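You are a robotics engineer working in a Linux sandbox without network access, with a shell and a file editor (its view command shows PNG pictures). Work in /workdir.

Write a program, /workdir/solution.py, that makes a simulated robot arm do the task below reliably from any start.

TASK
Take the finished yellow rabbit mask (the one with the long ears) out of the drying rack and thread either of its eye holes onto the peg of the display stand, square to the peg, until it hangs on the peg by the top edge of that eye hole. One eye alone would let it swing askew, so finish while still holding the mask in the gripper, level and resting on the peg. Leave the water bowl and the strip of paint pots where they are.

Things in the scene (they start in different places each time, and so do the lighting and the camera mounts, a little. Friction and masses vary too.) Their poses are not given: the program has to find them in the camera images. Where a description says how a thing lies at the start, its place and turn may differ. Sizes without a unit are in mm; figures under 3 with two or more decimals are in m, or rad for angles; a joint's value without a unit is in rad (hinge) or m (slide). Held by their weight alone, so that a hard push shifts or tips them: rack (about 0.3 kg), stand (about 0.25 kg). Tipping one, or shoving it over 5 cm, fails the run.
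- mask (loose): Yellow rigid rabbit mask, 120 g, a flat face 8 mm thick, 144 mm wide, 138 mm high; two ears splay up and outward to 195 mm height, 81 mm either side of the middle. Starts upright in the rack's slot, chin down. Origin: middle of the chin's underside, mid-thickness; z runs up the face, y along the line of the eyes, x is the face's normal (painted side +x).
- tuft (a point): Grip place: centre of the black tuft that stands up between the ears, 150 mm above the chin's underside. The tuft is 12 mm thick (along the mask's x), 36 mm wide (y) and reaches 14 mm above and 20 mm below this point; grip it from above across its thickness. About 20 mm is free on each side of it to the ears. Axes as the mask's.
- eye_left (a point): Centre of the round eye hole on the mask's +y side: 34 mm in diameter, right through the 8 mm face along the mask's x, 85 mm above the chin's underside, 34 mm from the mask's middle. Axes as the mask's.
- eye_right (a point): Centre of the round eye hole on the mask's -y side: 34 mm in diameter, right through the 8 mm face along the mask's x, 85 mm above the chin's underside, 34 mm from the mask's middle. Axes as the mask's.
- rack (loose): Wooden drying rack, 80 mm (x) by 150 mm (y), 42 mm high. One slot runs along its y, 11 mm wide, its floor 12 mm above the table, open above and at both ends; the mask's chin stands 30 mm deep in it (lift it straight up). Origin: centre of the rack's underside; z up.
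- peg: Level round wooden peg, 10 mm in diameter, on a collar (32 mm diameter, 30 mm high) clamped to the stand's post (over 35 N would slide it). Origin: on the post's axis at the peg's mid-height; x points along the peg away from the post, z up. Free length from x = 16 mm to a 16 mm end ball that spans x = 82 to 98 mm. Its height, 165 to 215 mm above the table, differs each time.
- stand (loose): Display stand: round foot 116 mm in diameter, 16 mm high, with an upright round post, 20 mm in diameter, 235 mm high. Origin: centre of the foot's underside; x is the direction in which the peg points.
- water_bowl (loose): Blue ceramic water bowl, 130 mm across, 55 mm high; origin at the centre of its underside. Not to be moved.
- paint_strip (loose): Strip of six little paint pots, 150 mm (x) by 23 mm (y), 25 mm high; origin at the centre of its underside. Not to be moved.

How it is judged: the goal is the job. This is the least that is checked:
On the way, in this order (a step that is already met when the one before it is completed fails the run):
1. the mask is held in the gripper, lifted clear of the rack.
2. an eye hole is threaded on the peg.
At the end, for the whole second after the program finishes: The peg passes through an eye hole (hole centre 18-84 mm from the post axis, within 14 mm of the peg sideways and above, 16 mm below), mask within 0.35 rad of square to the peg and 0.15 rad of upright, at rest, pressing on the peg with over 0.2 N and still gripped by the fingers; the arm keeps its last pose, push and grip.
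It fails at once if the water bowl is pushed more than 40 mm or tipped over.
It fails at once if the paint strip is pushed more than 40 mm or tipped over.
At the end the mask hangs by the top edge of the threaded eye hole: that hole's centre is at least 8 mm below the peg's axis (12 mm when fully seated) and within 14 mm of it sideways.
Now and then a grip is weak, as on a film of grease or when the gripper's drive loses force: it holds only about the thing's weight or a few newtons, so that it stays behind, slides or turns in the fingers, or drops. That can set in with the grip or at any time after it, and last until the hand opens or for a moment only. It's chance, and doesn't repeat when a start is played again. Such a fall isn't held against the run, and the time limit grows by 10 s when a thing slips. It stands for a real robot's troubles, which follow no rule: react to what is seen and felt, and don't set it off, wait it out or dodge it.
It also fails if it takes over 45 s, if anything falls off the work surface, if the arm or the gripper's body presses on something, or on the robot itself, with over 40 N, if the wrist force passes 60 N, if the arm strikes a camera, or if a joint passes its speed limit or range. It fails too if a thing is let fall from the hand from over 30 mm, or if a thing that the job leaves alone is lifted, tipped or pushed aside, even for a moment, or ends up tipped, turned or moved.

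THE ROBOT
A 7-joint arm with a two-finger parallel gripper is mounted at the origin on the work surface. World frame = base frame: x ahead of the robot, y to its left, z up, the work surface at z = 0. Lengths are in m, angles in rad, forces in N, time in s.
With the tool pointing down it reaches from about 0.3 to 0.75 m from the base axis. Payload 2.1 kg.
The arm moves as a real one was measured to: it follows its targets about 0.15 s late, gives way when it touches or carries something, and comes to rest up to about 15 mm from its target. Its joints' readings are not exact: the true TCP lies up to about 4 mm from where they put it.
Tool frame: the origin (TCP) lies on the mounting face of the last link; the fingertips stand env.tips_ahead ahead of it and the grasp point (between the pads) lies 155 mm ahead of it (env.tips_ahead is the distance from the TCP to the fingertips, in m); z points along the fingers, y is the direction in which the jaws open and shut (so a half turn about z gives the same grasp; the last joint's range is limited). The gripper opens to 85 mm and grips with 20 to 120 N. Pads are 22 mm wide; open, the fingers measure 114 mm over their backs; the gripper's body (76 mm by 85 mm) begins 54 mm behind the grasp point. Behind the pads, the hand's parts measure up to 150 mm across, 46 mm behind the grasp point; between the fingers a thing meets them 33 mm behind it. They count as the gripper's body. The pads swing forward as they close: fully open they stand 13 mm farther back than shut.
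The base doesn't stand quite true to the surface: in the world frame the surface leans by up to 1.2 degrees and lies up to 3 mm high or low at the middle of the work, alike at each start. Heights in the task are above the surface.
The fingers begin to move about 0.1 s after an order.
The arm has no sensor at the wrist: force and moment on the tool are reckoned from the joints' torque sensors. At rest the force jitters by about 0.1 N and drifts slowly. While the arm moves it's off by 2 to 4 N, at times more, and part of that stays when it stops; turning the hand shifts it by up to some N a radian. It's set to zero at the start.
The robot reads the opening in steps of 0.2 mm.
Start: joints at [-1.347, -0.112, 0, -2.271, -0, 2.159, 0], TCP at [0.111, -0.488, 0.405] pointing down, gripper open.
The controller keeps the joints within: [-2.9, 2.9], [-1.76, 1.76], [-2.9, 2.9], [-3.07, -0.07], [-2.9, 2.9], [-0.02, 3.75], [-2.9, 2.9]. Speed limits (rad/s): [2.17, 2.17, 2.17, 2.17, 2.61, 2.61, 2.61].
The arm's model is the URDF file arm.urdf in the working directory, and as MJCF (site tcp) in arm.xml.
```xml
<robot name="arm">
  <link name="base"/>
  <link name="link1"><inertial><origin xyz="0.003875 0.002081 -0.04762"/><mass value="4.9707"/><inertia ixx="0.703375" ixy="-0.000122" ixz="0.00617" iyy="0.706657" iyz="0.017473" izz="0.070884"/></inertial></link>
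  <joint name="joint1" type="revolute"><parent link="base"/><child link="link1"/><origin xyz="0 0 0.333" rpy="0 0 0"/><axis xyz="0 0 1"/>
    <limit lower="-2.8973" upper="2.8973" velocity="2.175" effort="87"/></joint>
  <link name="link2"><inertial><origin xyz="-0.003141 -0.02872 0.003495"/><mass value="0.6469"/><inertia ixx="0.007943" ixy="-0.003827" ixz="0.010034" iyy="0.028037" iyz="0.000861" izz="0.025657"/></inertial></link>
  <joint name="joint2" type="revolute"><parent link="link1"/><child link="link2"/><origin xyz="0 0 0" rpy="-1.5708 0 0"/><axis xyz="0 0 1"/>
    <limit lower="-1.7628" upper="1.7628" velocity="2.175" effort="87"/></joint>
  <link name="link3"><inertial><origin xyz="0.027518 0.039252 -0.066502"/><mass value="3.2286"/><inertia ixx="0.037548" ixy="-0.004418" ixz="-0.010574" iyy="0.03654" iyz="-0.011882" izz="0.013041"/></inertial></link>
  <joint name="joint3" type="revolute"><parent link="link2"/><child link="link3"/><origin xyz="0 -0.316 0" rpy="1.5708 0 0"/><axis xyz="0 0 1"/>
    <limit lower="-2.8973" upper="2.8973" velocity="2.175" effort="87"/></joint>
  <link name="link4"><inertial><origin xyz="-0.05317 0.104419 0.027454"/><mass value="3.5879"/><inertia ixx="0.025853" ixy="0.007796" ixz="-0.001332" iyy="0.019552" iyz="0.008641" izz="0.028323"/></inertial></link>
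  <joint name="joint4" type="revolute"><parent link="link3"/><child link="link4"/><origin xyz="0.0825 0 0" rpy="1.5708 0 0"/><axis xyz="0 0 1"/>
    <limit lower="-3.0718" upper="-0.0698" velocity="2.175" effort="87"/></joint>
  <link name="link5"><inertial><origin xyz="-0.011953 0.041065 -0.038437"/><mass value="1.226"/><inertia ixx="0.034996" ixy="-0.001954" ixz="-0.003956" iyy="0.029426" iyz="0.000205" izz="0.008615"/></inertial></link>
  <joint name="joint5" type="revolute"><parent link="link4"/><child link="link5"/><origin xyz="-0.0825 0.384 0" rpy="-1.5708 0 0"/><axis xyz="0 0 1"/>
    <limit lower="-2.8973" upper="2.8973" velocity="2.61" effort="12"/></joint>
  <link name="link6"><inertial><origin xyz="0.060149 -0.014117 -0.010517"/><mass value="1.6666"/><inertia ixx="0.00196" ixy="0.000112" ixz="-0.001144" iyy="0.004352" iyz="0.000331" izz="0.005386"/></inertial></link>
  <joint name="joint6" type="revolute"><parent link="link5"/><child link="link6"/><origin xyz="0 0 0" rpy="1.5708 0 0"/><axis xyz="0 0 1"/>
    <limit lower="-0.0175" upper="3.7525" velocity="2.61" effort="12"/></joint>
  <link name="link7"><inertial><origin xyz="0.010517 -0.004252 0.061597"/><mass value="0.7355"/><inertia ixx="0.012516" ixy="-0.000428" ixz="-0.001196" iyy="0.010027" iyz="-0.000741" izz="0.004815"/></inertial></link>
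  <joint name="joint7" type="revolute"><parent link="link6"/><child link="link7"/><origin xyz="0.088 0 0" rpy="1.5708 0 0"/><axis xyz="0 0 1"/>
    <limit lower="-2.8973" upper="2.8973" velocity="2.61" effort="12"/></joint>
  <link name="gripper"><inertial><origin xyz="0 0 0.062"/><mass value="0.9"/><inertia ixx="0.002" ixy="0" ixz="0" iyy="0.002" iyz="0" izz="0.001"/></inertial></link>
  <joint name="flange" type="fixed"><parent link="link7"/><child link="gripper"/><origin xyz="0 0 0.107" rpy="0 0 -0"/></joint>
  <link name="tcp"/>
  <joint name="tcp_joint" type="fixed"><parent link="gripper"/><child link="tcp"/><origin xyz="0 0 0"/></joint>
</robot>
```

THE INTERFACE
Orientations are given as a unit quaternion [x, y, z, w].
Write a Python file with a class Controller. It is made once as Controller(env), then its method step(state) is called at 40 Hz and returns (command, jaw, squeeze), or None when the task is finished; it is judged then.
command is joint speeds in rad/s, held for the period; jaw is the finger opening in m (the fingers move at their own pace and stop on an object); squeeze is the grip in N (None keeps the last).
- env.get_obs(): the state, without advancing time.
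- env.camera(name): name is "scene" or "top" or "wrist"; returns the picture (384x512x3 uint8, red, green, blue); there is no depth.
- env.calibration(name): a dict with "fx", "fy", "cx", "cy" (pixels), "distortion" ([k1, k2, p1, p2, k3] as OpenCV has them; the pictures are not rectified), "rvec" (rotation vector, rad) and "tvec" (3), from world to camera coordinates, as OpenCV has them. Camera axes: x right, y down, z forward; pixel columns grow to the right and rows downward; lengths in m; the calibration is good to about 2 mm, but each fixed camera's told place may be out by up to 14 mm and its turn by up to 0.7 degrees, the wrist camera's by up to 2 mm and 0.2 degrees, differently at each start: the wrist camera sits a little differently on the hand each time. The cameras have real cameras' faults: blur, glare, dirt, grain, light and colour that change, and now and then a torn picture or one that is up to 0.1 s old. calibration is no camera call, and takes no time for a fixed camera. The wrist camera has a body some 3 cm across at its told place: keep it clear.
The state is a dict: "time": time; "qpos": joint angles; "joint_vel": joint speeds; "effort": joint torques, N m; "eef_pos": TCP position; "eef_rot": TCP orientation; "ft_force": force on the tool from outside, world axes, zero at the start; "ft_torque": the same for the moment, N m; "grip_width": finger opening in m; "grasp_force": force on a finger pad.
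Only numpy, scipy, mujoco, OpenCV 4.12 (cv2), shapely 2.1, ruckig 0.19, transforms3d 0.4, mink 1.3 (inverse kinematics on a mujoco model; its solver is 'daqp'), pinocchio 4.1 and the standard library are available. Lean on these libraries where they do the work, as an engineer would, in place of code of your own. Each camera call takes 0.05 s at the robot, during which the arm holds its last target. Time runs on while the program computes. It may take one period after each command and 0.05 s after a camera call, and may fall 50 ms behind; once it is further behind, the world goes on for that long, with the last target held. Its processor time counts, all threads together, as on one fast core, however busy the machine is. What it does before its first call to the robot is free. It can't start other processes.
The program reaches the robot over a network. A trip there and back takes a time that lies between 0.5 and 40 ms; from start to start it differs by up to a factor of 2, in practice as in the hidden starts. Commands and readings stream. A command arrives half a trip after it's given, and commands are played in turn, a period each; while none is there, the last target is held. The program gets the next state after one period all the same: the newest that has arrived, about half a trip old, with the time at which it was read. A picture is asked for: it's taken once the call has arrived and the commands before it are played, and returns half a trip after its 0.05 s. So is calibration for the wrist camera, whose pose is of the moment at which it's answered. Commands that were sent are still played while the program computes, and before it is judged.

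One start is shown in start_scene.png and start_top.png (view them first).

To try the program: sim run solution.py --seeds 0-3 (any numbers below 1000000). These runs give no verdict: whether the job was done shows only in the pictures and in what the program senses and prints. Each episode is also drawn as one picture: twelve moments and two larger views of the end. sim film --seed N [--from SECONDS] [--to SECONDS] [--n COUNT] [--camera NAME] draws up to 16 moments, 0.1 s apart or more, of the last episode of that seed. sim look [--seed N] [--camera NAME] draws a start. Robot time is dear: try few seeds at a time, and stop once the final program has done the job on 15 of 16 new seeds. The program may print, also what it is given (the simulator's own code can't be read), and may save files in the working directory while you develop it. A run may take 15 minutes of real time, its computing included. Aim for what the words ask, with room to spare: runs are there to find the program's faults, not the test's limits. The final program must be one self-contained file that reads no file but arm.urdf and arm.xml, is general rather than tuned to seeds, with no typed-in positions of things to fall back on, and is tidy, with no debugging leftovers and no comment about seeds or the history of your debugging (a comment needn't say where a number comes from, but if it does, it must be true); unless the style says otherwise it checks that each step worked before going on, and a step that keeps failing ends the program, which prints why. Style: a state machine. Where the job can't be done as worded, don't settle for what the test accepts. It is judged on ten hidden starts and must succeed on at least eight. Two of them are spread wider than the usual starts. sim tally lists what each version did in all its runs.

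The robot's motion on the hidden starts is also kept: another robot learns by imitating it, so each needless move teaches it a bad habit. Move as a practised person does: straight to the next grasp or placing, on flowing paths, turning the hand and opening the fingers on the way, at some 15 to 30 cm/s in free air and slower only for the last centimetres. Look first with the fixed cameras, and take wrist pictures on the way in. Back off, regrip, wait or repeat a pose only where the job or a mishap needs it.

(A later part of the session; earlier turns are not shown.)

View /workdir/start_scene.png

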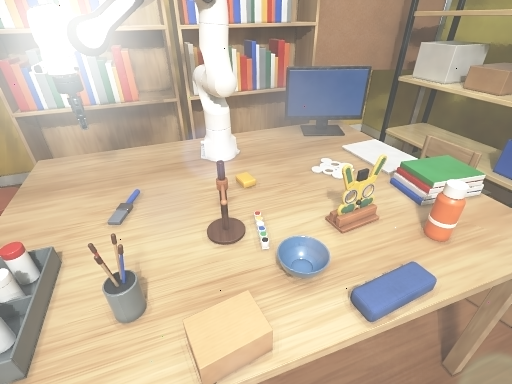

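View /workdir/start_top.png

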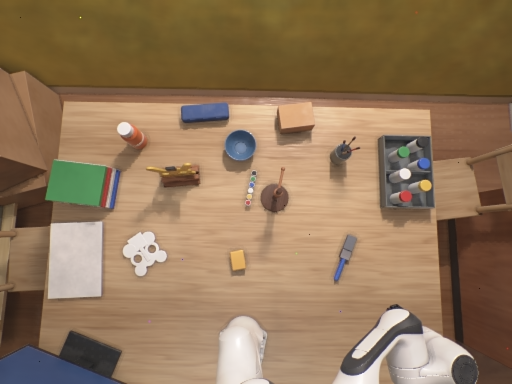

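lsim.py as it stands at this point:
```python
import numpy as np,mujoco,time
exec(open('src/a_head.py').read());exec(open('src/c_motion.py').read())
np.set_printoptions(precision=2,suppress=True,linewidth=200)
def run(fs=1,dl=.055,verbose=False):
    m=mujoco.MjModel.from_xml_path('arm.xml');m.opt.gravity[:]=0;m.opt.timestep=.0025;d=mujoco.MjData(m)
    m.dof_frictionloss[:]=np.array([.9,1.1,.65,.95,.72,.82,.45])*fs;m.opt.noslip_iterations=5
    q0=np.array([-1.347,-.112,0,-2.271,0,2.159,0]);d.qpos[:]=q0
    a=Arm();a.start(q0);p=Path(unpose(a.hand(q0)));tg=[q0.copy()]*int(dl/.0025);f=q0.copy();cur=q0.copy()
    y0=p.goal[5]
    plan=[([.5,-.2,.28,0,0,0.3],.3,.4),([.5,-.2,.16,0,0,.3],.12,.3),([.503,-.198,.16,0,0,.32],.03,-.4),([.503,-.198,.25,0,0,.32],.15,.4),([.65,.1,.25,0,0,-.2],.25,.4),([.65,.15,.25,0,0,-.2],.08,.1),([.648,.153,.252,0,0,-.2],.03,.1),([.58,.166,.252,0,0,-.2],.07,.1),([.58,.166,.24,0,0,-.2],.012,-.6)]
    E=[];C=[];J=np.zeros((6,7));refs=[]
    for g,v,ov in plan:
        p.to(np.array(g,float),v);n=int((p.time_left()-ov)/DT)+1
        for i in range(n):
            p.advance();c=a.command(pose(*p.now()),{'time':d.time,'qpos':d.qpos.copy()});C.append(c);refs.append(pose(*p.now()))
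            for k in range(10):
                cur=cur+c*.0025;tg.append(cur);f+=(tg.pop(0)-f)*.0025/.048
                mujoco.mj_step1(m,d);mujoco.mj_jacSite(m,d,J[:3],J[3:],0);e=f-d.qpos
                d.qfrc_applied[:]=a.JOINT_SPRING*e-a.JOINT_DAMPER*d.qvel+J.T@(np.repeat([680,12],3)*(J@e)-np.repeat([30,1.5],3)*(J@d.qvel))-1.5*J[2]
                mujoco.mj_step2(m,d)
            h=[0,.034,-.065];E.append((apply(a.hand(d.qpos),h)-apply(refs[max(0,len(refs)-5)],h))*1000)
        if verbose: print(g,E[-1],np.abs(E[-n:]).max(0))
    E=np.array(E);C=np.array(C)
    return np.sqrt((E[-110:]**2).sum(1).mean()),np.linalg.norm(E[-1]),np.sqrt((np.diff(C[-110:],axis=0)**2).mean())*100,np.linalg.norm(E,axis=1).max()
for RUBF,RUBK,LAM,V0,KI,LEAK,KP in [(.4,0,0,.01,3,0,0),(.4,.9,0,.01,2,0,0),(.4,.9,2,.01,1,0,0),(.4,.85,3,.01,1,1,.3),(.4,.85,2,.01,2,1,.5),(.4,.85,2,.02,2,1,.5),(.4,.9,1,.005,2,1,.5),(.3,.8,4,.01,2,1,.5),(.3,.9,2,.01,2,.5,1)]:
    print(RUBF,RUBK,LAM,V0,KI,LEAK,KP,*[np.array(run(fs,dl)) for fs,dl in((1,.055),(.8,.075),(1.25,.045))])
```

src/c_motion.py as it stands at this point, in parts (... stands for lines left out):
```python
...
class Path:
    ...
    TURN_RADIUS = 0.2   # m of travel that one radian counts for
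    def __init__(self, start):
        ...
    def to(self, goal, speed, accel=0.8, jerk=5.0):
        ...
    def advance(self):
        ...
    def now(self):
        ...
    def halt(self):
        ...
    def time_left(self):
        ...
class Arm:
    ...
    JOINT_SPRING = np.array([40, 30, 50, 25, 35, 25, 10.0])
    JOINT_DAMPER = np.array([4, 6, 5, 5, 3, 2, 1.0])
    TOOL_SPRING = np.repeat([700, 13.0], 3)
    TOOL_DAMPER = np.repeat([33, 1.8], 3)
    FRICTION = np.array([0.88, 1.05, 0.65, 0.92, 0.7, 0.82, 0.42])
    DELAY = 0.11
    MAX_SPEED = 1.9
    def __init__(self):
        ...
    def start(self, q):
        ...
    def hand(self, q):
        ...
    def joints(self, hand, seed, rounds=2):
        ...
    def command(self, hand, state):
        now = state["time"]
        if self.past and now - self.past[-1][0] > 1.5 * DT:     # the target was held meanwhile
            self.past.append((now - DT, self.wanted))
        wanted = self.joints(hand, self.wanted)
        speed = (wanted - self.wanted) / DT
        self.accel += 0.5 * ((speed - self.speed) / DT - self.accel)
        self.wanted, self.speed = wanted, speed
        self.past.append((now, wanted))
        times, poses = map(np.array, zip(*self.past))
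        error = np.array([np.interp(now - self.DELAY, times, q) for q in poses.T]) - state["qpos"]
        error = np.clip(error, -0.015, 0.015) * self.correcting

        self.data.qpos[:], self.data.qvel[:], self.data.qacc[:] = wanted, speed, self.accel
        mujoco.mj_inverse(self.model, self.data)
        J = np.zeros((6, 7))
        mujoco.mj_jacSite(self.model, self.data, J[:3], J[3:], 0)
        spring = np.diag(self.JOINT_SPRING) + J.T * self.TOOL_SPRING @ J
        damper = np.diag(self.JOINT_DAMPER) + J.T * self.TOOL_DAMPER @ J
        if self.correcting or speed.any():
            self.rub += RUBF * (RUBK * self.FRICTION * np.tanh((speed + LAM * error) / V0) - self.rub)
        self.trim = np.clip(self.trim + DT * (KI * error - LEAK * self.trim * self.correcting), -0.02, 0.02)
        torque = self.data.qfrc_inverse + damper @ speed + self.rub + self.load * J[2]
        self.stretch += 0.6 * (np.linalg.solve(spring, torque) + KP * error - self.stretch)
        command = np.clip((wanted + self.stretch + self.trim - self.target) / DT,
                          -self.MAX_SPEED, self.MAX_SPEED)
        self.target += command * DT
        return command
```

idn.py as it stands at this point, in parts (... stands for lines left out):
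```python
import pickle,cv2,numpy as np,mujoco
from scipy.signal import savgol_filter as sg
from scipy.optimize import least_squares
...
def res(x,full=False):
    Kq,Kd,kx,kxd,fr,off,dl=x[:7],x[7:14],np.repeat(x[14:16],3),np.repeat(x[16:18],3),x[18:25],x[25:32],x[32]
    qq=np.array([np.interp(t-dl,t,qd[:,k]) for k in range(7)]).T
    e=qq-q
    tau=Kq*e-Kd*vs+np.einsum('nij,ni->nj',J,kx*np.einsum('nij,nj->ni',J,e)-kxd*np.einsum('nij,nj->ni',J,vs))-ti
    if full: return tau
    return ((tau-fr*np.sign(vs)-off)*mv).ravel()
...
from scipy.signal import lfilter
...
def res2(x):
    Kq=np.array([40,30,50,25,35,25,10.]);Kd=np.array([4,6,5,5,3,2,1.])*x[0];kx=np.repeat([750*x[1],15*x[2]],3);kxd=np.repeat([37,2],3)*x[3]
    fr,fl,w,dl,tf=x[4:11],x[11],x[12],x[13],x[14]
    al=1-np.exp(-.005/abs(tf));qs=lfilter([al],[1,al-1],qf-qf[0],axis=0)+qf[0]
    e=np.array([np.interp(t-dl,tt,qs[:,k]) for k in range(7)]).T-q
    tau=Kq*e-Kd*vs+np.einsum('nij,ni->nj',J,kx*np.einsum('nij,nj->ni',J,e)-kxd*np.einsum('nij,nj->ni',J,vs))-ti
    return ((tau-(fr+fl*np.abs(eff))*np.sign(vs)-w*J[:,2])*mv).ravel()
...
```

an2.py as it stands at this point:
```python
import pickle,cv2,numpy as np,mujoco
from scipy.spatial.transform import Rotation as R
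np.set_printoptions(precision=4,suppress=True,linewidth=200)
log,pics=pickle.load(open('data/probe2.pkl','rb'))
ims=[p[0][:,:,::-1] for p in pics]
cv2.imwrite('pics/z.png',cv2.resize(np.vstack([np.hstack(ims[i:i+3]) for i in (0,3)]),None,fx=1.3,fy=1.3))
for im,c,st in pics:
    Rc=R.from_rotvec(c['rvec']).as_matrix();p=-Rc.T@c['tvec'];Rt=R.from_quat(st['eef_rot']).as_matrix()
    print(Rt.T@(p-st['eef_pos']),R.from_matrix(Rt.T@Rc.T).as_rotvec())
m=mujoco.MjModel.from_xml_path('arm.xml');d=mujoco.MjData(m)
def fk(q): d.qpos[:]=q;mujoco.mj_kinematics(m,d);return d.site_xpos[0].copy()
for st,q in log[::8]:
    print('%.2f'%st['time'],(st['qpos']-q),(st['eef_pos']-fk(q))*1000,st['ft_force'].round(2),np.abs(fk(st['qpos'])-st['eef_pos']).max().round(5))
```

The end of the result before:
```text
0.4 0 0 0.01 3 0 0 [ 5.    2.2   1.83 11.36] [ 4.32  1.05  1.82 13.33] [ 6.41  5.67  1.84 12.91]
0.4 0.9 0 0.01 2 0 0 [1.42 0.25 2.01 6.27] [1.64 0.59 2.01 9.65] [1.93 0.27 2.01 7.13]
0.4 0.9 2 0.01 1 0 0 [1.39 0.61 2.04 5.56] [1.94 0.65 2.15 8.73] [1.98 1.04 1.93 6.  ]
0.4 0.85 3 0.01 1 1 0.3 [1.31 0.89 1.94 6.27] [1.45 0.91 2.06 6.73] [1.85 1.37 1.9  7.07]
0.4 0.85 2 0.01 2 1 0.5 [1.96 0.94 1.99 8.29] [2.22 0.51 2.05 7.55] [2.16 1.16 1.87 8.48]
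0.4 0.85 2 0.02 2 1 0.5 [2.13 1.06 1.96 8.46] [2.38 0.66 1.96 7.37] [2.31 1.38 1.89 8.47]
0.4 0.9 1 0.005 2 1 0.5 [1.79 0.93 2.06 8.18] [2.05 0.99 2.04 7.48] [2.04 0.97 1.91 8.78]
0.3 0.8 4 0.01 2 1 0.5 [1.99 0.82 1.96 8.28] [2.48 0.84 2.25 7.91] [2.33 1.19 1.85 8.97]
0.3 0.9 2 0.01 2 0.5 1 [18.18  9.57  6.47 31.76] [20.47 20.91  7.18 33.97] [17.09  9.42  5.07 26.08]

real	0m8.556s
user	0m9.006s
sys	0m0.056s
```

```bash
cd /workdir; python - <<'E'
s=open('src/c_motion.py').read()
s=s.replace("RUBF * (RUBK * self.FRICTION * np.tanh((speed + LAM * error) / V0) - self.rub)","0.4 * (0.9 * self.FRICTION * np.tanh((speed + 2 * error) / 0.01) - self.rub)")
s=s.replace("        self.trim = np.clip(self.trim + DT * (KI * error - LEAK * self.trim * self.correcting), -0.02, 0.02)\n","        if self.correcting:\n            self.trim += DT * (1.3 * error - 0.6 * self.trim)\n")
s=s.replace(" + KP * error","")
open('src/c_motion.py','w').write(s)
E
cat > src/b_vision.py <<'E'
# ---------------------------------------------------------------- shapes

# How the colour steps from outside an outline to inside it, as weights on relative RGB.
YELLOWER = np.array([-0.5, 1.0, -0.5])
DARKER = np.array([-0.4, -0.4, -0.2])
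ANY_STEP = np.zeros(3)
ALONG_X, ALONG_Z = np.eye(3)[[1, 2, 0]], np.eye(3)


def disc(u, v, radius):
    return shapely.Point(u, v).buffer(radius, quad_segs=12)


def bar(a, b, radius):
    return shapely.LineString([a, b]).buffer(radius, quad_segs=8)


def mirrored(*shapes):
    half = shapely.union_all(shapes)
    return shapely.union(half, shapely.transform(half, lambda p: p * [-1, 1]))


class Prism:
    """A flat shape (mm) drawn out from low to high; axes' rows are its u, v and long axis."""

    def __init__(self, shape, axes, low, high, step=None, spacing=4.0, paint=False):
        self.shape = shapely.transform(shape, lambda p: p * MM)
        shapely.prepare(self.shape)
        self.axes, self.low, self.high = axes, low * MM, high * MM
        self.step, self.paint = step, paint
        self.rings = []
        for part in shapely.get_parts(shapely.orient_polygons(self.shape)):
            ring = part.exterior
            at = np.linspace(0, ring.length, max(24, int(ring.length / (spacing * MM))), False)
            before, points, after = (
                shapely.get_coordinates(shapely.line_interpolate_point(ring, (at + d) % ring.length))
                for d in (-0.7 * MM, 0, 0.7 * MM))
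            self.rings.append((points, unit(after - before)))

    def outline(self, eye):
        """Points, tangents and outward directions of the silhouette as seen from eye."""
        eye = self.axes @ eye
        found = []
        for points, along in self.rings:
            out = along[:, ::-1] * [1, -1]
            facing = np.sum(out * (eye[:2] - points), axis=1)
            wall, flat = facing > 0, np.zeros((len(points), 1))
            for level, side in ((self.low, -1), (self.high, 1)):
                rim = wall != ((eye[2] - level) * side > 0)
                found.append(np.c_[points, flat + level, along, flat, out, flat + side][rim])
            count = int(np.clip((self.high - self.low) / (5 * MM), 3, 24))
            for i in [] if self.paint else np.flatnonzero(wall != np.roll(wall, 1)):
                k = i if abs(facing[i]) < abs(facing[i - 1]) else i - 1
                found.append([[*points[k], level, 0, 0, 1, *out[k], 0]
                              for level in np.linspace(self.low, self.high, count + 2)[1:-1]])
        return np.vstack(found).reshape(-1, 3, 3) @ self.axes

    def hides(self, points, eye):
        points, eye = points @ self.axes.T, self.axes @ eye
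        ray = eye - points
        share = (np.array([[self.low], [self.high]]) - points[:, 2]) / (ray[:, 2] + 1e-12)
        share = np.clip(np.sort(share, axis=0), 0, 1).T
        hidden = share[:, 1] > share[:, 0]
        ends = points[hidden, None, :2] + share[hidden, :, None] * ray[hidden, None, :2]
        hidden[hidden] = shapely.intersects(self.shape, shapely.linestrings(ends))
        return hidden


class Ball:
    paint = False

    def __init__(self, centre, radius, step):
        self.centre, self.radius, self.step = np.array(centre) * MM, radius * MM, step

    def outline(self, eye):
        sight = unit(eye - self.centre)
        u = unit(np.cross(sight, [1, 0.01, 0.01]))
        angle = np.linspace(0, 2 * np.pi, 24, False)[:, None]
        out = np.cos(angle) * u + np.sin(angle) * np.cross(sight, u)
        return np.stack([self.centre + self.radius * out, np.cross(sight, out), out], axis=1)

    def hides(self, points, eye):
        ray, gap = unit(eye - points), self.centre - points
        ahead = np.maximum(np.sum(gap * ray, axis=1), 0)[:, None]
        return np.linalg.norm(gap - ahead * ray, axis=1) < self.radius


# The mask, about its tuft.  Sizes that the task doesn't give were measured in close pictures.
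FACE = mirrored(bar((0, -110), (46, -110), 26), shapely.box(0, -150, 30, -110), disc(34, -65, 28),
                shapely.box(0, -90, 34, -40), bar((0, -32), (40, -32), 13), bar((41, -31), (68, 32), 13))
GREEN = mirrored(disc(31, -110, 17), disc(52, -107, 11.5), bar((51, -7), (66, 28), 7))
TUFT = shapely.box(-18, -20, 18, 14)
NOSE, EYE_RINGS = disc(0, -93, 8), mirrored(disc(34, -65, 24))
MASK = [Prism(FACE, ALONG_X, -4, 4, YELLOWER, 5), Prism(TUFT, ALONG_X, -6, 6, DARKER, 3),
        Ball((6, 0, -93), 8, DARKER),
        Prism(GREEN, ALONG_X, 4, 4.5, DARKER, 7, paint=True),
        Prism(EYE_RINGS, ALONG_X, 4, 4.5, -YELLOWER, 7, paint=True)]
RACK = [Prism(shapely.box(-24, -100, 24, 100), ALONG_Z, -165, -118)]
STAND = [Prism(disc(0, 0, 58), ALONG_Z, 0, 16, DARKER, 8), Prism(disc(0, 0, 10), ALONG_Z, 16, 235, ANY_STEP)]
PEG = [Prism(disc(0, 0, 16), ALONG_Z, -15, 15, ANY_STEP), Prism(disc(0, 0, 5), ALONG_X, 16, 84, ANY_STEP),
       Ball((90, 0, 0), 8, ANY_STEP)]


def gripper(opening):
    """Roughly what the gripper hides, in the hand frame."""
    w = opening / MM / 2
    back = 13 * (w / 42.5) ** 2
    finger = shapely.Polygon([(w - 1, back - 21), (w + 11, back - 21), (w + 19, back + 12),
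                              (w + 19, 40), (w - 1, 40)])
    across = np.eye(3)[[0, 2, 1]]
    return [Prism(mirrored(finger), across, -13, 13), Prism(mirrored(shapely.box(w + 4, 24, 78, 70)), across, -20, 20),
            Prism(shapely.box(-45, 52, 45, 150), across, -38, 38)]


# ---------------------------------------------------------------- pictures

class Camera:
    def __init__(self, told):
        self.matrix = np.array([[told["fx"], 0, told["cx"]], [0, told["fy"], told["cy"]], [0, 0, 1]])
        self.distortion = np.asarray(told["distortion"], float)
        world_to_camera = np.eye(4)
        world_to_camera[:3, :3] = Rotation.from_rotvec(np.ravel(told["rvec"])).as_matrix()
        world_to_camera[:3, 3] = np.ravel(told["tvec"])
        self.pose = inverse(world_to_camera)

    def project(self, points):
        """Pixels of points in the camera's frame, and their derivatives by those points."""
        pixels, slopes = cv2.projectPoints(points, np.zeros(3), np.zeros(3), self.matrix, self.distortion)
        return pixels[:, 0], slopes[:, 3:6].reshape(-1, 2, 3)


def sample(image, pixels):
    grid = pixels.reshape(pixels.shape[0], -1, 2).astype(np.float32)
    values = cv2.remap(image, grid, None, cv2.INTER_LINEAR, borderMode=cv2.BORDER_REPLICATE)
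    return values.reshape(*pixels.shape[:-1], 3)


def smoothed(picture, sigma):
    return cv2.GaussianBlur(picture.astype(np.float32) + 15, (0, 0), sigma)


WOOD, DARK_WOOD, RACK_WOOD, PEG_WOOD = (215, 170, 120), (75, 48, 38), (130, 80, 50), (155, 100, 68)
YELLOW, LEAF, BLACK = (170, 140, 40), (55, 75, 40), (40, 35, 32)


def spots(shape, spacing):
    """Points (mm) on a grid inside a flat shape."""
    u0, v0, u1, v1 = shape.bounds
    grid = np.mgrid[u0 + 1:u1:spacing, v0 + 1:v1:spacing].reshape(2, -1).T
    return grid[shapely.contains_xy(shape, *grid.T)]


def around(shape, gap, count):
    ring = shape.buffer(gap).exterior
    return shapely.get_coordinates(shapely.line_interpolate_point(ring, np.arange(count) / count, normalized=True))


def pattern(*patches):
    """Coloured points from (flat points in mm, axes, place on the third axis, colour)."""
    points = [np.c_[flat, np.full(len(flat), level)] @ axes * MM for flat, axes, level, _ in patches]
    colours = [np.tile(colour, (len(flat), 1)) for flat, _, _, colour in patches]
    return np.vstack(points), np.vstack(colours)


class Matcher:
    """Scores placings of a coloured pattern in a fixed camera's picture, whatever the lighting."""
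    MIX = np.array([[0.3, 0.3, 0.3], [1.2, -1.2, 0], [0, 0.9, -0.9]], np.float32).T

    def __init__(self, camera, picture):
        self.image = np.log(cv2.undistort(smoothed(picture, 1.0), camera.matrix, camera.distortion) + 1) @ self.MIX
        self.projection = (camera.matrix @ inverse(camera.pose)[:3]).astype(np.float32)

    def score(self, coloured, places, yaw=0.0):
        points, colours = coloured
        wanted = np.log(colours + 16.0) @ self.MIX
        wanted = unit((wanted - wanted.mean(axis=0)).ravel()).astype(np.float32)
        origin = (self.projection[:, :3] @ places.T + self.projection[:, 3:]).astype(np.float32)
        offset = (self.projection[:, :3] @ apply(pose(yaw=yaw), points).T).astype(np.float32)
        u, v, depth = origin[:, :, None] + offset[:, None, :]
        seen = cv2.remap(self.image, u / depth, v / depth, cv2.INTER_LINEAR, borderMode=cv2.BORDER_REPLICATE)
        seen = seen.reshape(len(places), -1)
        totals = seen @ np.tile(np.eye(3, dtype=np.float32), (len(points), 1))
        spread = np.einsum("ij,ij->i", seen, seen) - np.sum(totals ** 2, axis=1) / len(points)
        return seen @ wanted / np.sqrt(np.maximum(spread, 0) + 0.004 * len(points))


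def grid(x, y, z):
    return np.stack(np.meshgrid(x, y, z, indexing="ij"), axis=-1).reshape(-1, 3)


def agreed_place(scene, top, scene_pattern, top_pattern, yaws, slack):
    """Where on the table in reach both cameras best see their patterns: (score, place, yaw)."""
    x, y = np.arange(0.24, 0.78, 0.01), np.arange(-0.48, 0.48, 0.01)
    places = grid(x, y, 0.0)
    above = np.array([top.score(top_pattern, places, yaw) for yaw in yaws]).reshape(-1, len(x), len(y))
    likely = ndimage.maximum_filter(above, (3, slack, slack)).reshape(len(yaws), -1)
    likely = likely > 0.5 * above.max()
    aside = np.zeros(likely.shape)
    for k, yaw in enumerate(yaws):
        if likely[k].any():
            aside[k, likely[k]] = scene.score(scene_pattern, places[likely[k]], yaw)
    total = above + ndimage.maximum_filter(aside.reshape(above.shape), (3, slack, slack))
    k, i, j = np.unravel_index(total.argmax(), total.shape)
    return total.max() / 2, np.array([x[i], y[j], 0.0]), yaws[k]


def polish(matcher, coloured, place, yaws, reach, step=3 * MM):
    """The best placing of a pattern near a first one: (score, place, yaw)."""
    shifts = np.arange(-reach, reach + step / 2, step)
    places = place + grid(shifts, shifts, 0.0)
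    scores = np.array([matcher.score(coloured, places, yaw) for yaw in yaws])
    k, i = np.unravel_index(scores.argmax(), scores.shape)
    return scores.max(), places[i], yaws[k]


def face_pattern():
    """The part of the mask that stands above the rack, about the tuft."""
    shown = shapely.box(-200, -118, 200, 200)
    plain = FACE.buffer(-2) - GREEN.buffer(2) - EYE_RINGS.buffer(1) - NOSE.buffer(3)
    beside = around(FACE | TUFT, 7, 50)
    return pattern((spots(plain & shown, 9), ALONG_X, 4, YELLOW), (spots(GREEN.buffer(-2) & shown, 8), ALONG_X, 4, LEAF),
                   (spots((TUFT | NOSE).buffer(-3), 8), ALONG_X, 4, BLACK),
                   (beside[beside[:, 1] > -100], ALONG_X, 0, WOOD),
                   (spots(mirrored(disc(34, -65, 11)), 9), ALONG_X, 0, WOOD))


def find_mask(scene, top):
    """A first guess of the tuft's place and the mask's yaw, with its score."""
    outline = shapely.box(-40, -75, 40, 75)
    rack = pattern((spots(mirrored(shapely.box(17, -70, 36, 72)), 15), ALONG_Z, 22, RACK_WOOD),
                   (around(outline, 13, 36), ALONG_Z, 15, WOOD))
    face, colours = face_pattern()
    face = face + [0, 0, SLOT_FLOOR + TUFT_Z], colours
    score, place, yaw = agreed_place(scene, top, face, rack, np.arange(-1.4, 1.5, 0.2), 9)
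    _, place, yaw = polish(top, rack, place, yaw + np.arange(-0.2, 0.21, 0.04), 12 * MM)
    _, seen, _ = polish(scene, face, place, [yaw], 50 * MM, 4 * MM)
    along = pose(yaw=yaw)[:3, 1]
    slide = np.clip((seen - place) @ along, -0.03, 0.03)
    return score, place + slide * along + [0, 0, SLOT_FLOOR + TUFT_Z], yaw, seen + [0, 0, SLOT_FLOOR + TUFT_Z]


def find_stand(scene, top):
    """A first guess of the stand's place, the peg's yaw and height, with its score."""
    foot = (spots(disc(0, 0, 50), 16), ALONG_Z, 16, DARK_WOOD), (around(disc(0, 0, 58), 14, 28), ALONG_Z, 8, WOOD)
    heights = np.arange(70, 200, 12)
    post = [(np.c_[0 * heights + y, heights], ALONG_X, 0, WOOD if y else DARK_WOOD) for y in (-24, 0, 24)]
    whole, foot = pattern(*foot, *post), pattern(*foot)
    score, place, _ = agreed_place(scene, top, whole, foot, [0.0], 7)
    _, place, _ = polish(top, foot, place, [0.0], 12 * MM, 2 * MM)
    _, seen, _ = polish(scene, whole, place, [0.0], 40 * MM, 2 * MM)
    yaws, heights = np.arange(-1.6, 1.6, 0.04), np.arange(0.155, 0.226, 0.003)
    total = 0
    for matcher, spot in ((top, place), (scene, seen)):
        total = total + np.array([matcher.score(peg_pattern(matcher, spot, yaw), grid(*spot[:2], heights), yaw)
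                                  for yaw in yaws])
    k, i = np.unravel_index(total.argmax(), total.shape)
    return score, place, yaws[k], heights[i], seen


def peg_pattern(matcher, spot, yaw):
    """Points on the peg and, as that camera sees it, just beside it."""
    eye = -np.linalg.solve(matcher.projection[:, :3], matcher.projection[:, 3])
    sight = apply(pose(yaw=-yaw), eye - spot - [0, 0, 0.19])
    side = unit(np.cross(sight, [1, 0, 0])) * 13 * MM
    axis = np.outer(np.linspace(30, 93, 12) * MM, [1, 0, 0])
    beyond = axis[-1] + unit(np.cross(side, sight)) * 16 * MM
    points = np.vstack([axis, axis + side, axis - side, beyond, beyond + side / 3, beyond - side / 3])
    return points, np.array([PEG_WOOD] * len(axis) + [WOOD] * (len(points) - len(axis)))


# ---------------------------------------------------------------- estimation

@dataclass
class Shot:
    camera: str
    picture: np.ndarray
    hand: np.ndarray        # the hand's pose by the joint readings
    earlier: np.ndarray     # the same, 0.1 s before
    opening: float


@dataclass
class Edges:
    pixels: np.ndarray      # where the outlines are expected
    normals: np.ndarray     # outward, in the picture
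    steps: np.ndarray       # the expected colour steps
    slopes: np.ndarray      # derivatives of the pixels by the state


def derivative(function, x):
    value = function(x)
    return value, np.stack([function(x + d) - value for d in 1e-6 * np.eye(len(x))], axis=-1) / 1e-6


def step_strength(inside, outside, level, steps):
    change = (inside - outside) / level
    return np.where(steps.any(axis=-1), np.einsum("...c,...c->...", change, steps),
                    np.sqrt(np.einsum("...c,...c->...", change, change) / 3))


class World:
    """Iterated Kalman filter over the things' poses and the errors of cameras and arm."""
    MASK, STAND, PEG = slice(0, 6), slice(6, 12), 12
    CAMERA = {"scene": slice(13, 19), "top": slice(19, 25), "wrist": slice(25, 31)}
    ARM = slice(31, 37)
    AGE, BLOOM = 37, 38     # of the picture in hand: its age in 0.1 s, its edges' spread in pixels

    def __init__(self, cameras, hand):
        self.cameras = cameras
        self.mount = inverse(hand) @ cameras["wrist"].pose
        self.held = False
        self.last_hand = hand
        self.x = np.zeros(39)
        self.P = np.zeros((39, 39))
        for name, shift, turn in (("scene", 0.007, 0.006), ("top", 0.007, 0.006), ("wrist", 0.001, 0.002)):
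            self.reset(self.CAMERA[name], 0, [shift] * 3 + [turn] * 3)
        self.reset(self.ARM, 0, [0.002] * 3 + [0.003] * 3)

    def reset(self, part, value, sigma):
        self.x[part] = value
        self.P[part, :] = self.P[:, part] = 0
        self.loosen(part, sigma)

    def loosen(self, part, sigma):
        index = np.arange(len(self.x))[part]
        self.P[index, index] += np.square(sigma)

    def true_hand(self, x, hand):
        return hand @ pose(*x[self.ARM])

    def frame(self, name, x, hand):
        if name == "hand":
            return self.true_hand(x, hand)
        if name == "stand":
            return pose(*x[self.STAND])
        if name == "peg":
            return pose(*x[self.STAND]) @ pose(z=x[self.PEG])
        if name == "mask":
            return (self.true_hand(x, hand) if self.held else np.eye(4)) @ pose(*x[self.MASK])
        base = self.true_hand(x, hand) @ self.mount if name == "wrist" else self.cameras[name].pose
        return base @ pose(*x[self.CAMERA[name]])

    def seen_from(self, shot, name, x):
        hand = shot.hand + x[self.AGE] * (shot.earlier - shot.hand)
        return inverse(self.frame(shot.camera, x, hand)) @ self.frame(name, x, hand)

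    def edges(self, shot, names, x):
        """The outlines of the named things that this picture should show."""
        camera = self.cameras[shot.camera]
        solids = [("stand", STAND), ("peg", PEG), ("mask", MASK if self.held else MASK + RACK),
                  ("hand", gripper(shot.opening))]
        solids = [(name, parts, inverse(self.seen_from(shot, name, x))) for name, parts in solids]
        found = []
        for name, parts, to_thing in solids:
            if name not in names:
                continue
            eye = to_thing[:3, 3]
            parts = [p for p in parts if p.step is not None and (not p.paint or unit(eye)[0] > 0.3)]
            outlines = [part.outline(eye) for part in parts]
            steps = np.repeat([part.step for part in parts], [len(o) for o in outlines], axis=0)
            points, along, out = np.vstack(outlines).transpose(1, 0, 2)
            T, dT = derivative(lambda y: self.seen_from(shot, name, y), x)
            sight = unit(points - eye)
            normal = np.cross(along, sight)
            keep = np.linalg.norm(normal, axis=1) > 0.25
            normal = unit(normal) * np.sign(np.sum(normal * out, axis=1))[:, None]
            pixels, slopes = camera.project(apply(T, points))
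            keep &= (apply(T, points)[:, 2] > 0.03) & np.all((pixels > 5) & (pixels < [506, 378]), axis=1)
            beside = apply(T, points + 1.2 * MM * normal)
            for _, others, to_other in solids:
                for other in others:
                    if not other.paint and keep.any():
                        keep[keep] = ~other.hides(apply(to_other, beside[keep]), to_other[:3, 3])
            tangent = unit(np.einsum("nij,nj->ni", slopes, along @ T[:3, :3].T))[:, ::-1] * [1, -1]
            side = np.einsum("ni,nij,nj->n", tangent, slopes, normal @ T[:3, :3].T)
            normals = tangent * np.sign(side)[:, None]
            slopes = slopes @ np.tensordot(np.c_[points, np.ones(len(points))], dT[:3], (1, 1))
            slopes[:, :, self.BLOOM] = normals
            found.append([a[keep] for a in (pixels + x[self.BLOOM] * normals, normals, steps, slopes)])
        return Edges(*map(np.concatenate, zip(*found)))

    def search(self, shot, edges, P):
        """The change of state, within its uncertainty, that lays the outlines best on the picture."""
        pick = slice(None, None, 1 + len(edges.pixels) // 130)
        pixels, normals, steps, slopes = (a[pick] for a in vars(edges).values())
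        root = np.linalg.cholesky(P + 1e-14 * np.eye(len(P)))
        _, size, ways = np.linalg.svd(np.einsum("ni,nik->nk", normals, slopes) @ root, full_matrices=False)
        size, ways = size[:5] / np.sqrt(len(pixels)), ways[:5] @ root.T
        moves = (slopes @ ways.T).reshape(-1, 5).T.astype(np.float32)

        def scores(tries, image, gap):
            at = (tries.astype(np.float32) @ moves).reshape(len(tries), -1, 2) + pixels.astype(np.float32)
            gap = (gap * normals).astype(np.float32)
            inside, outside = sample(image, at - gap), sample(image, at + gap)
            strength = step_strength(inside, outside, inside + outside, steps.astype(np.float32))
            return np.clip(strength, -0.05, 0.15).mean(axis=1) * (1 - 0.01 * np.sum(tries ** 2, axis=1))

        best = np.zeros(5)
        coarse = float(np.clip(size[0] / 4, 1.2, 3.5))
        fine = max(1.0, coarse / 2)
        for gap, reach, pairs in ((coarse, np.inf, [(0, 1), (2, 3)]), (fine, 5, [(0, 1), (2, 3), (0, 4), (1, 2)])):
            image = smoothed(shot.picture, gap * 0.7)
            for pair in pairs:
                lines = [np.arange(-n, n + 1) * gap / size[k] for k in pair
                         for n in [int(min(3 * size[k] / gap, reach, 16))]]
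                tries = np.tile(best, (len(lines[0]) * len(lines[1]), 1))
                tries[:, pair] += np.stack(np.meshgrid(*lines), axis=-1).reshape(-1, 2)
                best = tries[scores(tries, image, gap).argmax()]
            yield
        return best @ ways

    @staticmethod
    def measure(image, edges, reach):
        """For each outline point, how far out the picture's edge lies, and whether there is one."""
        offsets = np.arange(-reach - 2.0, reach + 3)
        across = edges.pixels[:, None] + offsets[:, None] * edges.normals[:, None]
        tangent = edges.normals[:, None, ::-1] * [1, -1]
        profile = sum(sample(image, across + d * tangent) for d in (-1.5, 0, 1.5))
        strength = step_strength(profile[:, :-2], profile[:, 2:], profile.mean(axis=1, keepdims=True), edges.steps[:, None])
        left, middle, right = strength[:, :-2], strength[:, 1:-1], strength[:, 2:]
        peaks = (middle >= left) & (middle >= right) & (middle > 0.035)
        merit = peaks * np.sqrt(np.abs(middle)) * np.exp(-0.5 * (offsets[2:-2] / (0.7 * reach)) ** 2)
        best = np.arange(len(merit)), merit.argmax(axis=1)
        fraction = 0.5 * (left - right)[best] / np.minimum((left - 2 * middle + right)[best], -1e-6)
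        return offsets[2:-2][best[1]] + np.clip(fraction, -0.5, 0.5), peaks[best]

    def fit(self, shot, names, slack=None):
        """Fit outlines to a picture, yielding between spells of work.

        Returns the share of the outlines found in it, and the new state and covariance.
        """
        prior, P = self.x.copy(), self.P.copy()
        if slack is not None:
            P[self.MASK, self.MASK] += np.diag(np.square(slack))
        edges = self.edges(shot, names, prior)
        if len(edges.pixels) < 20:
            return 0.0, prior, P
        yield
        x = prior + (yield from self.search(shot, edges, P))
        image = smoothed(shot.picture, 1.2 if shot.camera == "wrist" else 0.6)
        for reach in (6, 3) if shot.camera == "wrist" else (3, 2):
            edges, origin = self.edges(shot, names, x), x
            if len(edges.pixels) < 20:
                return 0.0, prior, P
            H = np.einsum("ni,nik->nk", edges.normals, edges.slopes)
            for _ in range(3):
                moved = Edges(edges.pixels + edges.slopes @ (x - origin), edges.normals, edges.steps, None)
                miss, valid = self.measure(image, moved, reach)
                wanted = miss + H @ (x - prior)
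                for _ in range(3):
                    miss = wanted - H @ (x - prior)
                    # Neighbouring points err alike, so all of them count as only a few dozen.
                    weight = valid / (1 + (3 * miss / reach) ** 2) ** 2 * min(1.0, 60 / len(H))
                    after = np.linalg.solve(np.eye(len(P)) + P @ (H.T * weight) @ H, P)
                    x = prior + after @ (H.T @ (weight * wanted))
            yield
        self.debug = edges.pixels + edges.slopes @ (x - origin), valid & (np.abs(miss) < 1.5)
        return np.mean(valid & (np.abs(miss) < 1.5)), x, (after + after.T) / 2

    def prepare(self, shot):
        """Allow for the arm's error having changed, and for this picture's own faults."""
        way = np.linalg.norm(shot.hand[:3, 3] - self.last_hand[:3, 3])
        self.last_hand = shot.hand
        self.loosen(self.ARM, np.sqrt(way) * np.repeat([0.003, 0.003], 3))
        self.reset(self.AGE, 0, 0.4)
        self.reset(self.BLOOM, 0, 0.5)


E
cat > t1.py <<'E'
import pickle,time,sys
exec(open('src/a_head.py').read());exec(open('src/b_vision.py').read());exec(open('src/c_motion.py').read())
np.set_printoptions(precision=3,suppress=True,linewidth=200)
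def drive(g):
    try:
        while 1: next(g)
    except StopIteration as e: return e.value
def draw(shot,dbg,k=3,half=50):
    im=cv2.resize(shot.picture[:,:,::-1],None,fx=k,fy=k,interpolation=cv2.INTER_CUBIC)
    for p,v in zip(*dbg): cv2.circle(im,tuple(((p+.5)*k).astype(int)),1,(255,255,0) if v else (0,0,255),-1)
    if half is None: return im
    return cv2.getRectSubPix(im,(2*half*k,2*half*k),tuple((dbg[0].max(0)+dbg[0].min(0))/2*k))
if __name__=='__main__':
  arm=Arm();wc=pickle.load(open('data/s0.pkl','rb'))['wrist_cal'];tiles=[]
  for i in range(24):
    d=pickle.load(open(f'data/s{i}.pkl','rb'));t0=time.process_time()
    cams={n:Camera(d[n+'_cal']) for n in('scene','top')};cams['wrist']=Camera(wc)
    ms=[Matcher(cams[n],d[n][0]) for n in('scene','top')]
    a=find_mask(*ms);b=find_stand(*ms);t1=time.process_time()
    H=arm.hand(d['st']['qpos']);w=World(cams,H)
    w.reset(w.MASK,[*a[1],0,0,a[2]],[.015,.015,.004,.012,.02,.05]);w.reset(w.STAND,[*b[1],0,0,b[2]],[.012,.012,.004,.012,.012,.08]);w.reset(w.PEG,b[3],.008)
    r=[]
    for cam,names in (('top',['stand','peg']),('scene',['stand','peg']),('scene',['mask'])):
        sh=Shot(cam,d[cam][0],H,H,.085);w.prepare(sh);q,w.x,w.P=drive(w.fit(sh,names));r.append(q);tiles.append(draw(sh,w.debug,2,55))
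    print(i,'%.2f %.2f'%(t1-t0,time.process_time()-t1),'M %.2f'%a[0],a[1][:2],'%.2f'%a[2],(a[3]-a[1])[:2],'S %.2f'%b[0],b[1][:2],'%.2f %.3f'%b[2:4],(b[4]-b[1])[:2],np.array(r),w.x[[0,1,5,6,7,11,12]])
  cv2.imwrite('pics/z.png',np.vstack([np.hstack(tiles[i:i+9]) for i in range(0,72,9)]))
E
OMP_NUM_THREADS=1 python t1.py
```

View /workdir/pics/z.png

```text
0 0.22 0.14 M 0.55 [0.535 0.288] 0.12 [-0.046  0.02 ] S 0.88 [ 0.498 -0.142] -0.04 0.155 [-0.022 -0.008] [0.951 0.804 0.538] [ 0.516  0.297  0.119  0.499 -0.145  0.111  0.155]
1 0.20 0.14 M 0.77 [ 0.47  -0.217] -0.00 [0.022 0.   ] S 0.83 [0.526 0.362] -0.04 0.203 [ 0.026 -0.024] [0.977 0.968 0.704] [ 0.476 -0.213  0.006  0.527  0.358 -0.07   0.206]
2 0.21 0.13 M 0.67 [0.505 0.279] -0.20 [-0.019  0.004] S 0.89 [ 0.61  -0.156] -0.28 0.197 [-0.002  0.008] [0.992 0.912 0.763] [ 0.496  0.278 -0.21   0.607 -0.153 -0.36   0.199]
3 0.21 0.13 M 0.81 [ 0.503 -0.171] -0.04 [ 0.006 -0.   ] S 0.82 [0.524 0.206] -0.20 0.185 [0.02  0.002] [0.983 0.962 0.802] [ 0.503 -0.175 -0.032  0.529  0.21  -0.253  0.193]
4 0.20 0.13 M 0.77 [0.607 0.22 ] -0.64 [-0.019  0.015] S 0.78 [ 0.544 -0.154] -0.04 0.167 [ 0.02 -0.01] [0.715 0.71  0.729] [ 0.598  0.23  -0.617  0.541 -0.159 -0.126  0.167]
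5 0.16 0.14 M 0.72 [ 0.508 -0.264] -0.56 [ 0.006 -0.004] S 0.81 [0.586 0.224] -0.28 0.212 [-0.002 -0.002] [0.939 0.962 0.727] [ 0.516 -0.268 -0.519  0.584  0.229 -0.357  0.213]
6 0.23 0.13 M 0.67 [0.453 0.259] -0.00 [-0.01  0.  ] S 0.82 [ 0.5  -0.11] -0.12 0.188 [0.016 0.002] [0.992 0.751 0.75 ] [ 0.443  0.258  0.009  0.504 -0.106 -0.137  0.191]
7 0.17 0.10 M 0.71 [ 0.383 -0.226] -0.08 [-0.014  0.001] S 0.85 [0.506 0.33 ] 0.28 0.188 [0.004 0.02 ] [0.942 0.983 0.791] [ 0.383 -0.233 -0.073  0.512  0.341  0.271  0.186]
8 0.17 0.10 M 0.46 [0.49 0.29] 0.48 [ 0.016 -0.003] S 0.85 [ 0.422 -0.116] -0.08 0.224 [ 0.04  -0.008] [0.991 0.743 0.836] [ 0.485  0.302  0.567  0.429 -0.118 -0.056  0.219]
9 0.15 0.09 M 0.74 [ 0.445 -0.045] 0.08 [-0.029 -0.002] S 0.82 [0.498 0.152] 0.40 0.212 [-0.022 -0.004] [0.984 0.973 0.741] [ 0.435 -0.048  0.102  0.49   0.154  0.335  0.208]
10 0.16 0.10 M 0.69 [0.652 0.265] -0.32 [-0.011  0.01 ] S 0.88 [ 0.406 -0.262] 0.16 0.164 [0.016 0.002] [0.924 0.685 0.783] [ 0.641  0.267 -0.337  0.41  -0.259  0.171  0.165]
11 0.17 0.09 M 0.68 [0.359 0.295] -0.40 [ 0.014 -0.006] S 0.79 [ 0.426 -0.056] -0.28 0.161 [ 0.018 -0.016] [0.906 0.764 0.764] [ 0.36   0.3   -0.404  0.426 -0.065 -0.286  0.161]
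12 0.16 0.10 M 0.68 [ 0.484 -0.268] -0.32 [ 0.023 -0.018] S 0.83 [0.392 0.34 ] -0.72 0.173 [ 0.034 -0.024] [0.788 0.82  0.792] [ 0.488 -0.279 -0.365  0.394  0.338 -0.668  0.174]
13 0.15 0.10 M 0.76 [ 0.409 -0.269] -0.04 [-0.013  0.001] S 0.78 [0.602 0.248] -0.60 0.224 [-0.016 -0.014] [0.822 0.73  0.711] [ 0.408 -0.264 -0.046  0.592  0.244 -0.568  0.231]
14 0.22 0.14 M 0.68 [ 0.566 -0.268] 0.56 [-0.001 -0.001] S 0.86 [0.586 0.138] 0.08 0.203 [ 0.008 -0.014] [0.976 0.978 0.776] [ 0.564 -0.264  0.572  0.587  0.131  0.165  0.203]
15 0.22 0.11 M 0.73 [0.452 0.157] -0.60 [ 0.013 -0.009] S 0.81 [ 0.49  -0.262] -0.12 0.212 [ 0.014 -0.004] [0.959 0.896 0.824] [ 0.453  0.159 -0.607  0.492 -0.267 -0.128  0.212]
16 0.18 0.10 M 0.61 [ 0.595 -0.195] 0.40 [0.026 0.01 ] S 0.89 [0.526 0.164] 0.24 0.197 [0.036 0.006] [0.968 0.951 0.409] [ 0.598 -0.192  0.399  0.533  0.17   0.293  0.2  ]
17 0.17 0.12 M 0.69 [0.481 0.186] 0.04 [0.009 0.   ] S 0.88 [ 0.48 -0.2 ] 0.04 0.218 [ 0.03 -0.02] [0.952 0.968 0.732] [ 0.477  0.196  0.008  0.485 -0.208  0.081  0.218]
18 0.17 0.10 M 0.69 [ 0.477 -0.146] -0.56 [ 0.008 -0.005] S 0.82 [0.542 0.282] 0.08 0.209 [ 0.022 -0.002] [0.913 0.923 0.748] [ 0.472 -0.153 -0.585  0.545  0.287  0.056  0.209]
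19 0.16 0.11 M 0.76 [ 0.469 -0.069] 0.08 [-0.025 -0.002] S 0.91 [0.48 0.18] -0.44 0.173 [-0.018 -0.006] [0.706 0.743 0.763] [ 0.465 -0.068  0.094  0.477  0.178 -0.454  0.179]
20 0.18 0.12 M 0.68 [ 0.548 -0.333] 0.16 [-0. -0.] S 0.83 [0.402 0.198] -0.56 0.224 [0.026 0.01 ] [0.697 0.799 0.764] [ 0.543 -0.339  0.153  0.41   0.206 -0.572  0.219]
21 0.20 0.13 M 0.69 [0.461 0.122] -0.32 [-0.021  0.006] S 0.91 [ 0.464 -0.26 ] -0.16 0.221 [-0.014 -0.012] [0.758 0.706 0.672] [ 0.457  0.129 -0.309  0.46  -0.266 -0.148  0.223]
22 0.17 0.10 M 0.74 [ 0.464 -0.237] -0.24 [-0.006  0.001] S 0.86 [0.488 0.208] 0.24 0.182 [0.006 0.006] [0.967 0.973 0.86 ] [ 0.463 -0.242 -0.235  0.491  0.212  0.26   0.183]
23 0.17 0.10 M 0.71 [0.443 0.225] -0.08 [-0.006  0.001] S 0.88 [ 0.488 -0.126] -0.24 0.224 [0.012 0.01 ] [0.823 0.793 0.822] [ 0.435  0.219 -0.084  0.493 -0.124 -0.231  0.209]
```

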